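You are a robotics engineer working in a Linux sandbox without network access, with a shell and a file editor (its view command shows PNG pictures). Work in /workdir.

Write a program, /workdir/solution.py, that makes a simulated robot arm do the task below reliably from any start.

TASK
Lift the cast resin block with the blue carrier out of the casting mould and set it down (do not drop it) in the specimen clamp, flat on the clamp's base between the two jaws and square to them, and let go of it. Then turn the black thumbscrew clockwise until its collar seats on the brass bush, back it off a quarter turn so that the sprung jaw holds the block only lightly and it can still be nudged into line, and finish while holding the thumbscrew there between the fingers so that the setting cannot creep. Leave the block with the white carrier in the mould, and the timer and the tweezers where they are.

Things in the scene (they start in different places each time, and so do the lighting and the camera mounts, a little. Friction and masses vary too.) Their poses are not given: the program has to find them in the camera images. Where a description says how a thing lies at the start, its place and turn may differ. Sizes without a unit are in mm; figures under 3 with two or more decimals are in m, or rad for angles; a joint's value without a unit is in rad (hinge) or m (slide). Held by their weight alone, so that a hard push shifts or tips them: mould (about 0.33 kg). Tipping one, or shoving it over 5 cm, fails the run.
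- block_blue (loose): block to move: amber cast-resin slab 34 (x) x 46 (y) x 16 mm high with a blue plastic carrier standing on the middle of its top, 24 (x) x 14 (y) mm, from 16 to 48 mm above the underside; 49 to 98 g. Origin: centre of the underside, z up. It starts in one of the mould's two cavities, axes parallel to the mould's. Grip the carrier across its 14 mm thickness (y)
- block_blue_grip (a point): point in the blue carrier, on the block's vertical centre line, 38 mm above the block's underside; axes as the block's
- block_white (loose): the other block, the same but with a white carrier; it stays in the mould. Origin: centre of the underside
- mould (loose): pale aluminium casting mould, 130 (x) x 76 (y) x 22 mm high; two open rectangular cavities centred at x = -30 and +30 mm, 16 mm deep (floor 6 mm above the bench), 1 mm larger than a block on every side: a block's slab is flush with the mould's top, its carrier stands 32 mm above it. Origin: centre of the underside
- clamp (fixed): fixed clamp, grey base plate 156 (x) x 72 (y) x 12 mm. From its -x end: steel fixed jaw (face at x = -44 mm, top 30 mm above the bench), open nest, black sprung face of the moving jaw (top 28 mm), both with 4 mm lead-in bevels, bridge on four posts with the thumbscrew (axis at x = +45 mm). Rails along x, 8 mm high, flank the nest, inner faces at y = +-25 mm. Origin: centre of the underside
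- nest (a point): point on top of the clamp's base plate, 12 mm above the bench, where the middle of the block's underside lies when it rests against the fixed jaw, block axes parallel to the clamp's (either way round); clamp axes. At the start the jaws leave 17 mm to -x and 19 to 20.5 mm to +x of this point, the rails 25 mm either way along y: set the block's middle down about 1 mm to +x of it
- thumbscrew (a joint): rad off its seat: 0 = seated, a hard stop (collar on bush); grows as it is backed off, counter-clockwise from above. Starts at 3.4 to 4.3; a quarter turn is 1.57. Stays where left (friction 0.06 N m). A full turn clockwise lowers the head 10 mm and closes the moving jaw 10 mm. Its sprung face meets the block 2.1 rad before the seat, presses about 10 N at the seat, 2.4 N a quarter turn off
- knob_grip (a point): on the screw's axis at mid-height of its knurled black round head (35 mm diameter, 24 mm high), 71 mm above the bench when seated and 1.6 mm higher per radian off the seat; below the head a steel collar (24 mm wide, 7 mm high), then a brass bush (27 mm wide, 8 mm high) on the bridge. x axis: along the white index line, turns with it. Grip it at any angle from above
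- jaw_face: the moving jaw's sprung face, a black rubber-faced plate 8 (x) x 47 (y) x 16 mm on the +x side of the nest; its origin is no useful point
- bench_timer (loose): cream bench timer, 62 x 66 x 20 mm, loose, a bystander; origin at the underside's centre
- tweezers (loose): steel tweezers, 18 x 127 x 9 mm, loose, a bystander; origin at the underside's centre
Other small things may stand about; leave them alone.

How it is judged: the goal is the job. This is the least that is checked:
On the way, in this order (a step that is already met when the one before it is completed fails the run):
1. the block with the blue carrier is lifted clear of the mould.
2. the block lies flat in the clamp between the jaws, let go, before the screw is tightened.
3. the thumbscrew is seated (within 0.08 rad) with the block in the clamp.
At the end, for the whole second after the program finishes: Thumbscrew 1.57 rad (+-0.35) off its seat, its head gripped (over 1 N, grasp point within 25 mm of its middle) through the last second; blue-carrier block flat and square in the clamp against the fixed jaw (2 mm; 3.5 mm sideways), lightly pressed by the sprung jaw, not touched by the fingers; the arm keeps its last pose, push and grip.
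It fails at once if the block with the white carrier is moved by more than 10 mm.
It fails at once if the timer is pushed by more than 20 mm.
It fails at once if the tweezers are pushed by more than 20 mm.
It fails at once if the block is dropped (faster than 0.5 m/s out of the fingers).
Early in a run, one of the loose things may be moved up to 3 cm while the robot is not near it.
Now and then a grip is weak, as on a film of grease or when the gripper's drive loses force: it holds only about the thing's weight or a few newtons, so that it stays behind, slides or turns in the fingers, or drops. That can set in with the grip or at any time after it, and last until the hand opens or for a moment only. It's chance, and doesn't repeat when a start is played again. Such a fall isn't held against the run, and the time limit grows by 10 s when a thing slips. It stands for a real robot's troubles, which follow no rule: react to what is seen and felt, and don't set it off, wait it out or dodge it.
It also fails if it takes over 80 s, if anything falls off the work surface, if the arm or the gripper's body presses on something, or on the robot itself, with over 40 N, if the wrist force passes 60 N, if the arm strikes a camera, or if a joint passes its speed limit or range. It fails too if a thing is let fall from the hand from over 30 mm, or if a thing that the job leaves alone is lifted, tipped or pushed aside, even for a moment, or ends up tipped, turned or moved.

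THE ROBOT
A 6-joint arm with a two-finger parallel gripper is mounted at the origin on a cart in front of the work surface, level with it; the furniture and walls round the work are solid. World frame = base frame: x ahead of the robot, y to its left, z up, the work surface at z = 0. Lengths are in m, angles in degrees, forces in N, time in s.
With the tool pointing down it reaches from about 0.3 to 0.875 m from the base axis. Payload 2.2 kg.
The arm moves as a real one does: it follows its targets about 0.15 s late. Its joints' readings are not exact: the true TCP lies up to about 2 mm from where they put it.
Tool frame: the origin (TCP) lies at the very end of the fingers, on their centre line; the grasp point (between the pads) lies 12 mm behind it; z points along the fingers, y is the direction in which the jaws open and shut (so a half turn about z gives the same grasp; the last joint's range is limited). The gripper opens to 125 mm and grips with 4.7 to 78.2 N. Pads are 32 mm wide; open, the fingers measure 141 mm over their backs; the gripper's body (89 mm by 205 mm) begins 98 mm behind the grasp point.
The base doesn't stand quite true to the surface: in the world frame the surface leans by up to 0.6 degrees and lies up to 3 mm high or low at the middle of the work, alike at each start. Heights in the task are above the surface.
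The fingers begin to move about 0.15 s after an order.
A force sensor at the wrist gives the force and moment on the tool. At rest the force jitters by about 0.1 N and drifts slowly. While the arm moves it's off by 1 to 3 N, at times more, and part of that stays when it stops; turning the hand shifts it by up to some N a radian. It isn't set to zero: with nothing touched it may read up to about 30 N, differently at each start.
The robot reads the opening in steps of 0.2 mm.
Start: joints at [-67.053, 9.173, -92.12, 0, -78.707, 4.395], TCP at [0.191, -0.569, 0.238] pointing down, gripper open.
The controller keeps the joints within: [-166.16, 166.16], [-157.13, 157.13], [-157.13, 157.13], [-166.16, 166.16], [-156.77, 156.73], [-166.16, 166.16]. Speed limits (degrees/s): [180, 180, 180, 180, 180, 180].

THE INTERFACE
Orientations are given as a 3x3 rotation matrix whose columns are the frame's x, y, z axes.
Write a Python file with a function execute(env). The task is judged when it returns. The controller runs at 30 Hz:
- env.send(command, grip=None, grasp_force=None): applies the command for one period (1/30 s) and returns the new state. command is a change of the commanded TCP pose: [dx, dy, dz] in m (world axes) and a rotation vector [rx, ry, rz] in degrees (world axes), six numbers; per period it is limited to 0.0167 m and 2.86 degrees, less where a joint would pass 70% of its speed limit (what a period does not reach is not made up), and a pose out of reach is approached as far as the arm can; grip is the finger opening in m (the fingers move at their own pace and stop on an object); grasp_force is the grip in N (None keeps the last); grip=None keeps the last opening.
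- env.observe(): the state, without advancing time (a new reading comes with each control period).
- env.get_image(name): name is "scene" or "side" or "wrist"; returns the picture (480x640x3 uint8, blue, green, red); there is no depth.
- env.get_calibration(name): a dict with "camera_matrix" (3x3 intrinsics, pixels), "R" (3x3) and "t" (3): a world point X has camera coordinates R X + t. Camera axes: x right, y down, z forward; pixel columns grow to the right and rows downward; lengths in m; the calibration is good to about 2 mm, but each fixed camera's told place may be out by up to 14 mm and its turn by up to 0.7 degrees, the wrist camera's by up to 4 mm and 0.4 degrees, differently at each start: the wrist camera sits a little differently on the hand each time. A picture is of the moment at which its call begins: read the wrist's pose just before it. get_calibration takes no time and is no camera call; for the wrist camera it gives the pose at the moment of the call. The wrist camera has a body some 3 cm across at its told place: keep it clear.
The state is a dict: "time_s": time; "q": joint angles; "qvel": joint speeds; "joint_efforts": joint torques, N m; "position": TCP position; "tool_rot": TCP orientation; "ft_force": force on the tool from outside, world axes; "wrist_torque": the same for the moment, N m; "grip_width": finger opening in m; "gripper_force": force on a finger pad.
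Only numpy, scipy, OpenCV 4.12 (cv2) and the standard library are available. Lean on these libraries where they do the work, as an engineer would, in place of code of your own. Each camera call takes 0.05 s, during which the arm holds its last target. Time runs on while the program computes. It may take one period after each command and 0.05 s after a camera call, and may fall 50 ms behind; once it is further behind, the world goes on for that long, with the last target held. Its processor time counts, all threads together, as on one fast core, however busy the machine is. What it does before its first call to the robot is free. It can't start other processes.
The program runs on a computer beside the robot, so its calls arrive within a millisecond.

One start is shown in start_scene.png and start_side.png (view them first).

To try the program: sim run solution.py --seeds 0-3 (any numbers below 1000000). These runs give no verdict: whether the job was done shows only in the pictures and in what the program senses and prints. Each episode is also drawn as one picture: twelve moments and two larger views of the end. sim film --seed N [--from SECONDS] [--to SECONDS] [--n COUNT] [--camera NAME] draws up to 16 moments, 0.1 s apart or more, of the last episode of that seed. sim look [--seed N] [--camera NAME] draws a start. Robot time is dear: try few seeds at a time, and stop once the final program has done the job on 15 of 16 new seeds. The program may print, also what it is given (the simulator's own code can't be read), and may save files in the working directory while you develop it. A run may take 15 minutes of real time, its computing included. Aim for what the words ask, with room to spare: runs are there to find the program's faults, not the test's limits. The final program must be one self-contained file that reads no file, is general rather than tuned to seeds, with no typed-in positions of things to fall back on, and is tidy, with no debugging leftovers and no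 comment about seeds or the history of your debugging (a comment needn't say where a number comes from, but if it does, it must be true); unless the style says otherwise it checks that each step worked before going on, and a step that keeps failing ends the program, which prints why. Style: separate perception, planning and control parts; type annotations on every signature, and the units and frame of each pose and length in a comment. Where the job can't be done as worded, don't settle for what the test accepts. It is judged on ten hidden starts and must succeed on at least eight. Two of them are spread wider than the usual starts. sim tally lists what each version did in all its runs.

View /workdir/start_scene.png

View /workdir/start_side.png

```bash
cd /workdir; ls -la; sim --help; sim run --help; sim look --help; sim film --help; nproc; python3 -c "import cv2,scipy,numpy;print(cv2.__version__,scipy.__version__,numpy.__version__)"
```

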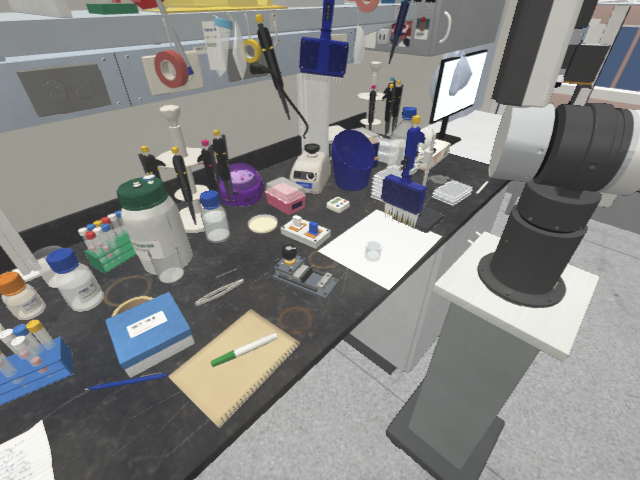

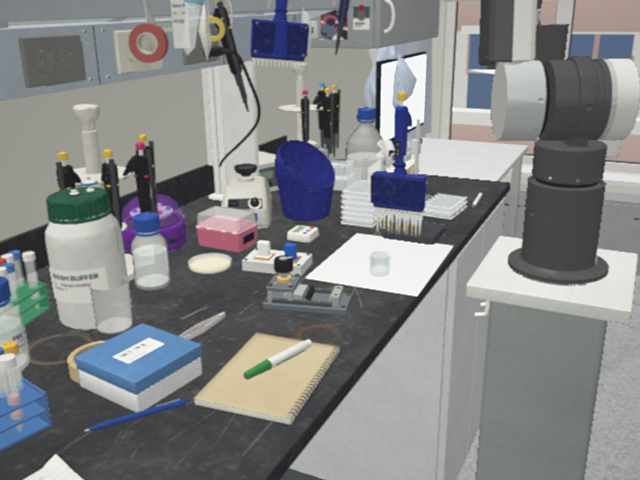

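```text
total 852
drwxr-xr-x  3 agent agent   4096 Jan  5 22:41 .
drwxr-xr-x 23 root  root    4096 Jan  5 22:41 ..
drwxr-xr-x  2 agent agent   4096 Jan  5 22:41 pics
-rw-r--r--  1 agent agent 421650 Jan  1  1970 start_scene.png
-rw-r--r--  1 agent agent 435754 Jan  1  1970 start_side.png
usage: sim [-h] {run,look,film,tally} ...

positional arguments:
  {run,look,film,tally}

options:
  -h, --help            show this help message and exit
usage: sim run [-h] [--seeds SEEDS] [--film] program

positional arguments:
  program

options:
  -h, --help     show this help message and exit
  --seeds SEEDS
  --film
usage: sim look [-h] [--seed SEED] [--camera CAMERA]

options:
  -h, --help       show this help message and exit
  --seed SEED
  --camera CAMERA
usage: sim film [-h] [--seed SEED] [--from START] [--to STOP] [--n N]
                [--camera CAMERA]

options:
  -h, --help       show this help message and exit
  --seed SEED
  --from START
  --to STOP
  --n N
  --camera CAMERA
4
4.12.0 1.16.1 2.3.5
```

```bash
cd /workdir; for s in 1 2 3 4 5 6; do sim look --seed $s; done; sim look --seed 1 --camera wrist; ls pics; sim tally
```

```text
picture: /workdir/pics/look_1.png
picture: /workdir/pics/look_2.png
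picture: /workdir/pics/look_3.png
picture: /workdir/pics/look_4.png
picture: /workdir/pics/look_5.png
picture: /workdir/pics/look_6.png
picture: /workdir/pics/look_7.png
look_1.png
look_2.png
look_3.png
look_4.png
look_5.png
look_6.png
look_7.png
no runs yet
```

```bash
cd /workdir; python3 -c "
import cv2,numpy as np
ims=[cv2.imread(f'pics/look_{i}.png') for i in range(1,8)]
print([i.shape for i in ims])
cv2.imwrite('pics/m.png',np.vstack([np.hstack(ims[0:2]),np.hstack(ims[2:4]),np.hstack(ims[4:6])]))"
```

View /workdir/pics/m.png

View /workdir/pics/look_7.png

```text
[(480, 640, 3), (480, 640, 3), (480, 640, 3), (480, 640, 3), (480, 640, 3), (480, 640, 3), (480, 640, 3)]
```

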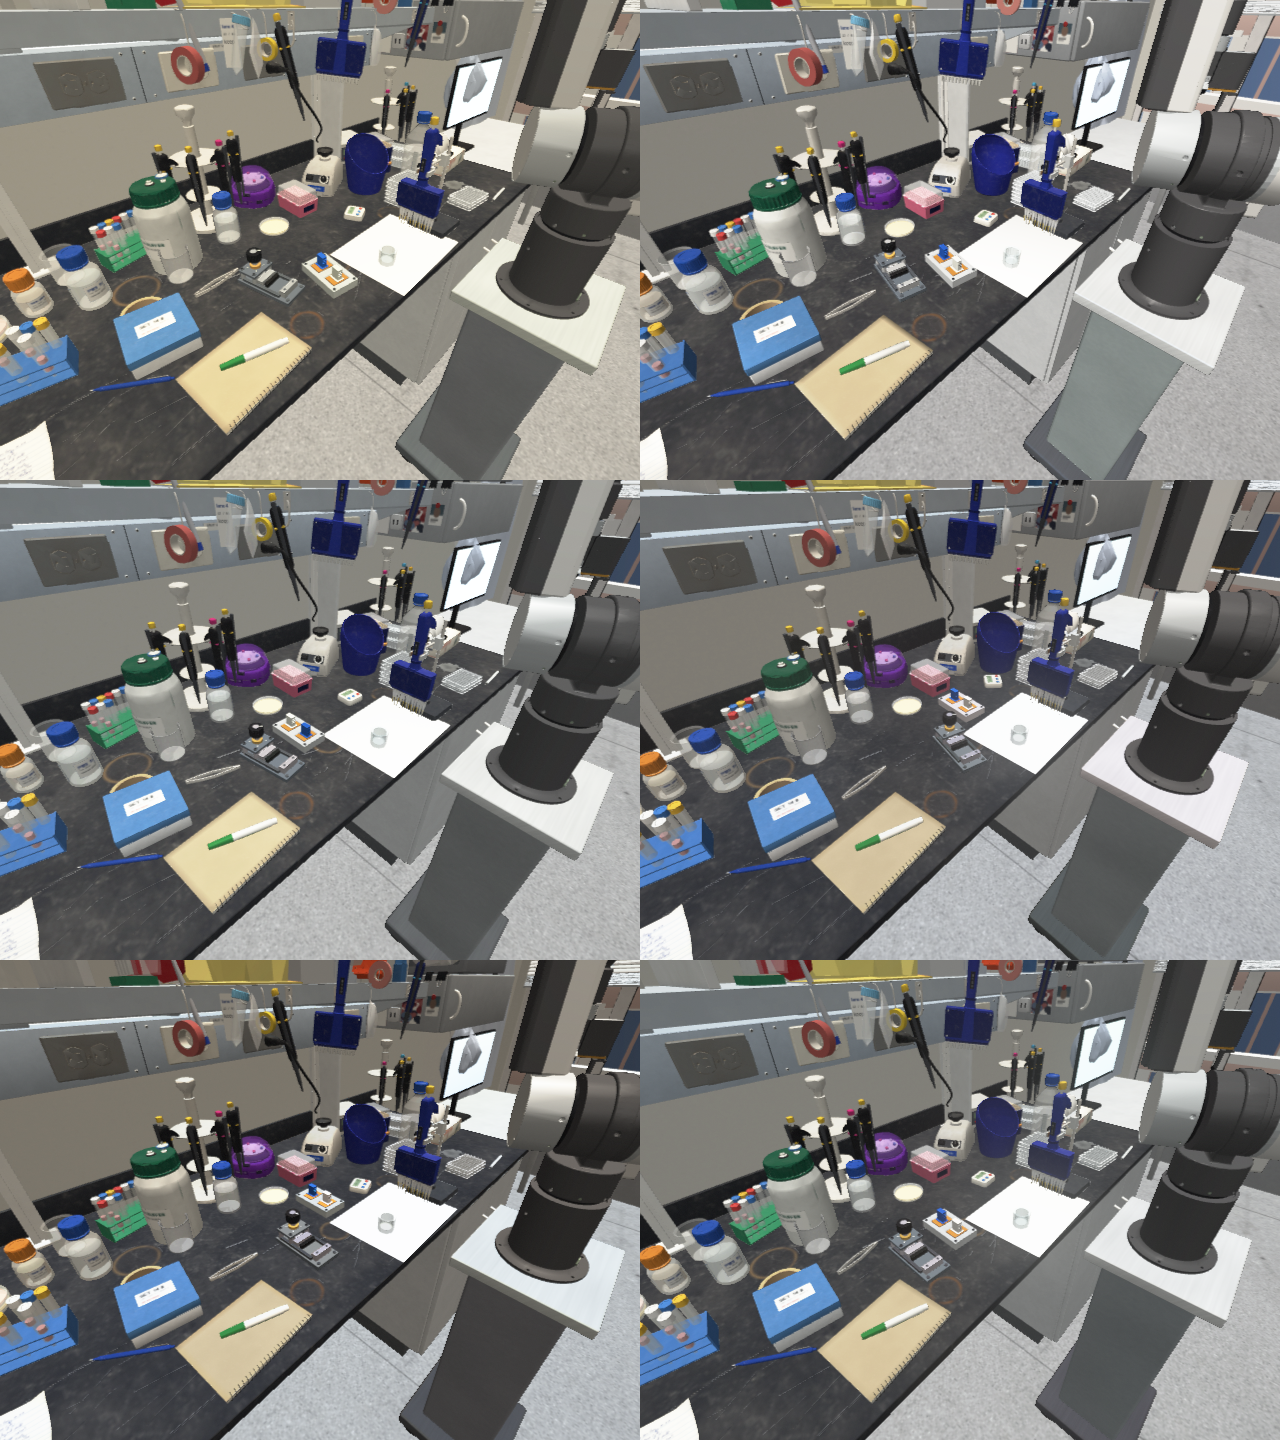

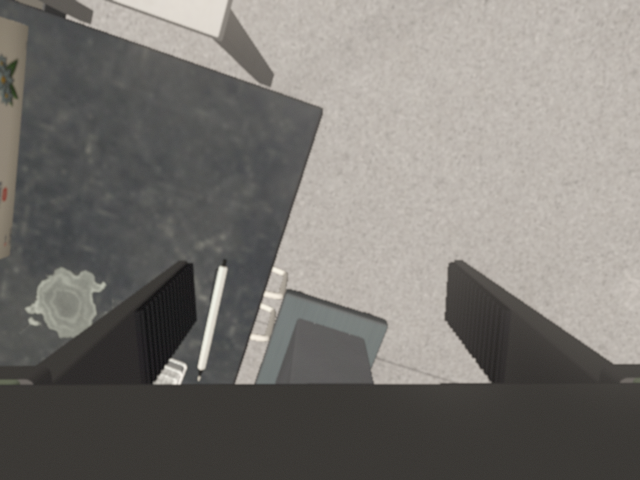

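```bash
cd /workdir; mkdir -p dev data; cat > dev/p0.py <<'E'
import numpy as np, pickle
def execute(env):
    np.set_printoptions(precision=4,suppress=True)
    s=env.observe(); print(s)
    d={}
    for n in ("scene","side","wrist"):
        c=env.get_calibration(n); print(n,c); R=np.array(c['R']);t=np.array(c['t']); print('centre',-R.T@t)
        d[n]=(c,env.get_image(n))
    T=np.array(s['tool_rot']); print('cam in tool',T.T@(-R.T@t-np.array(s['position'])),T.T@R.T)
    pickle.dump(d,open('data/p0.pkl','wb'))
E
sim run dev/p0.py --seeds 1; ls data
```

```text
seed 1: ran (1.45 s)
  peaks (forces smoothed over 0.04 s; joint_speed as a share of its limit): {'wrist_N': 0.15, 'joint_speed': 0.0}
  printed:
    {'time_s': 0.0, 'q': array([-67.0531,   9.1747, -92.1251,   0.1366, -78.7267,   4.395 ]), 'qvel': array([ 0.0012,  0.0092, -0.1142, -0.0067,  0.1596,  0.1127]), 'joint_efforts': array([  0.211 , -44.2331,  33.9281,  -1.8175,   0.0154,   0.0176]), 'position': array([ 0.1917, -0.5683,  0.2383]), 'tool_rot': array([[ 0.3177, -0.9482,  0.002 ],
           [-0.9482, -0.3177,  0.0013],
           [-0.0006, -0.0023, -1.    ]]), 'ft_force': array([ 1.1012, -6.9365, -3.1573]), 'wrist_torque': array([0.0256, 0.0022, 0.0177]), 'gripper_force': 0.0, 'grip_width': 0.12509499999999998}
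    scene {'camera_matrix': array([[329.5306,   0.    , 319.2334],
           [  0.    , 329.5306, 242.4017],
           [  0.    ,   0.    ,   1.    ]]), 'R': array([[-0.7048, -0.7094, -0.0029],
           [-0.4135,  0.4142, -0.8108],
           [ 0.5764, -0.5703, -0.5853]]), 't': array([0.543 , 0.1058, 0.7943])}
    centre [-0.0313  0.7943  0.5523]
    side {'camera_matrix': array([[674.179 ,   0.    , 307.9526],
           [  0.    , 674.179 , 244.4146],
           [  0.    ,   0.    ,   1.    ]]), 'R': array([[-0.9012, -0.4335, -0.0004],
           [-0.1487,  0.3099, -0.939 ],
           [ 0.4072, -0.8462, -0.3438]]), 't': array([0.4941, 0.0301, 1.4289])}
    centre [-0.1321  1.4139  0.5196]
    wrist {'camera_matrix': array([[429.3584,   0.    , 315.7367],
           [  0.    , 429.3584, 239.2134],
           [  0.    ,   0.    ,   1.    ]]), 'R': array([[-0.9481, -0.3179, -0.0017],
           [-0.3106,  0.9253,  0.2174],
           [-0.0675,  0.2067, -0.9761]]), 't': array([0.0076, 0.5579, 0.5793])}
    centre [ 0.2196 -0.6336  0.4441]
    cam in tool [ 0.0706 -0.0062 -0.2059] [[ 0.0002 -0.9762 -0.2168]
     [ 1.      0.      0.0006]
     [-0.0006 -0.2168  0.9762]]
1 run
p0.pkl
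```

```bash
cd /workdir; cat > dev/top.py <<'E'
import pickle,numpy as np,cv2
d=pickle.load(open('data/p0.pkl','rb'))
out=[]
for n in('scene','side'):
    c,im=d[n];K,R,t=c['camera_matrix'],c['R'],c['t']
    ys,xs=np.meshgrid(np.arange(.6,-.8,-.00125),np.arange(1.05,.2,-.00125))
    P=np.stack([xs,ys,0*xs],-1)@R.T+t;p=P@K.T;p=(p[...,:2]/p[...,2:]).astype('f4')
    o=cv2.remap(im,p[...,0],p[...,1],cv2.INTER_CUBIC)
    for x in np.arange(.2,1.05,.1):
        r=int((1.05-x)/.00125);cv2.line(o,(0,r),(2000,r),(0,255,0));cv2.putText(o,f'{x:.1f}',(0,r),0,.5,(0,0,255))
    for y in np.arange(-.8,.6,.1):
        r=int((.6-y)/.00125);cv2.line(o,(r,0),(r,2000),(0,255,0));cv2.putText(o,f'{y:.1f}',(r,15),0,.5,(0,0,255))
    out.append(o)
cv2.imwrite('pics/m.png',np.vstack(out))
def tri(a,b):
    Ps=[d[n][0]['camera_matrix']@np.c_[d[n][0]['R'],d[n][0]['t']] for n in('scene','side')]
    X=cv2.triangulatePoints(*Ps,np.array(a,float),np.array(b,float));return (X[:3]/X[3]).ravel()
cv2.imwrite('pics/m2.png',np.hstack([d['scene'][1],d['side'][1]]))
E
python3 dev/top.py
```

View /workdir/pics/m.png

View /workdir/pics/m2.png

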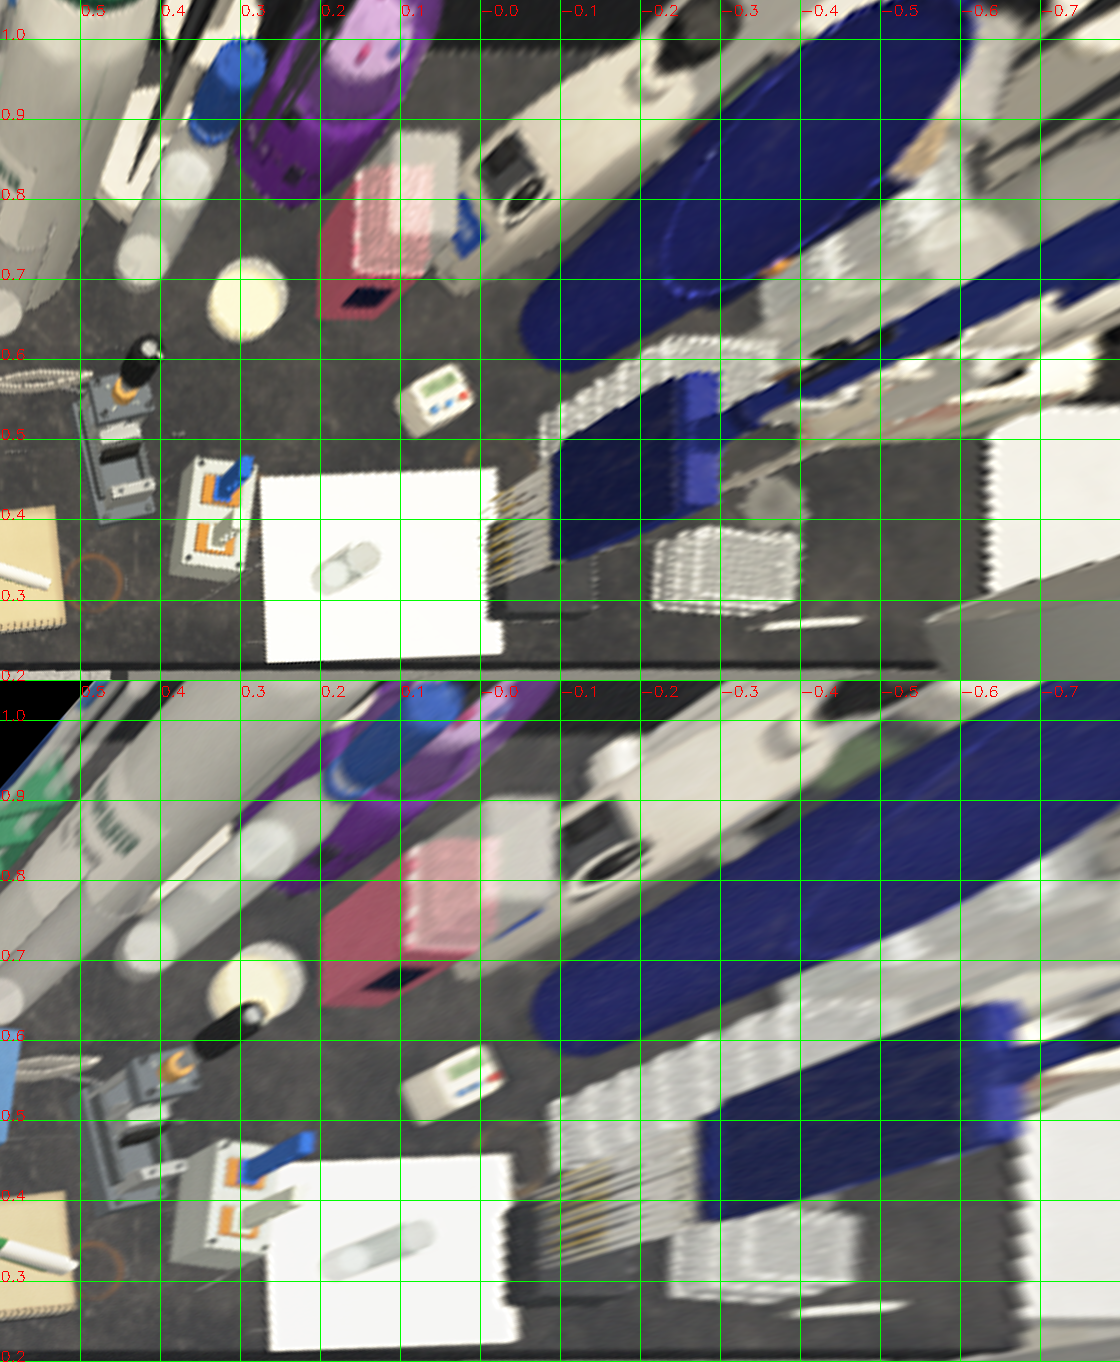

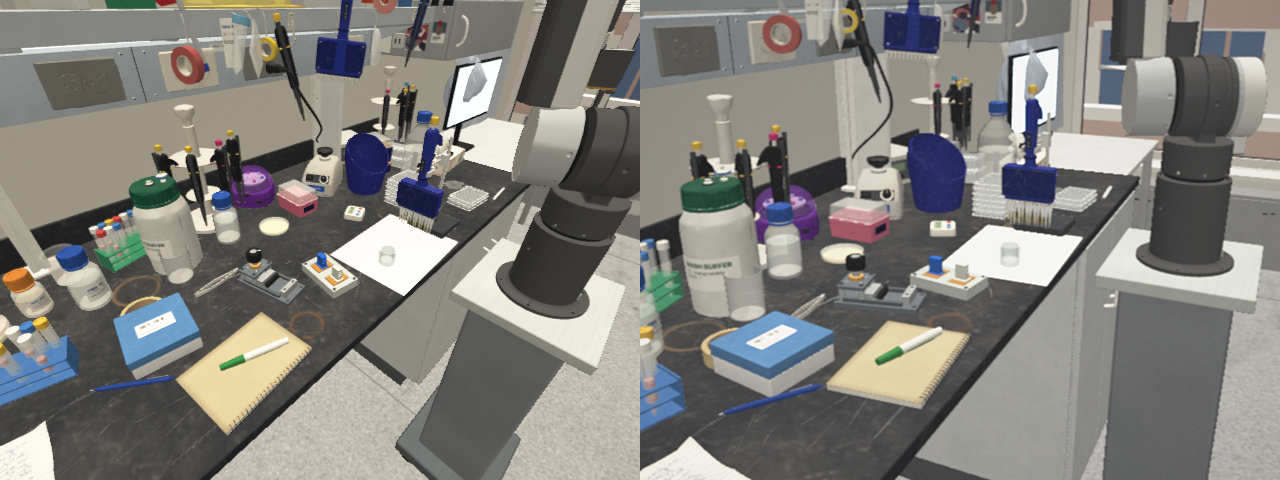

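```bash
cd /workdir; cat >> dev/top.py <<'E'
for n,a,b in [('pipette top',(436,118),(393,86)),('bin top',(366,133),(295,134)),('hanging multi',(339,78),(271,54)),('bottle',(152,186),(72,183)),('stand',(184,107),(80,97)),('monitor',(456,64),(372,52)),('monitor2',(503,57),(418,45)),('pip',(234,132),(141,126)),('bottle2',(425,113),(358,102))]: print(n,tri(a,b).round(3))
E
python3 dev/top.py
```

```text
pipette top [0.311 0.101 0.354]
bin top [ 0.624 -0.079  0.202]
hanging multi [0.572 0.129 0.408]
bottle [0.71  0.587 0.224]
stand [0.833 0.419 0.341]
monitor [ 0.62  -0.603  0.363]
monitor2 [ 0.591 -0.988  0.361]
pip [0.768 0.327 0.274]
bottle2 [ 0.516 -0.232  0.266]
```

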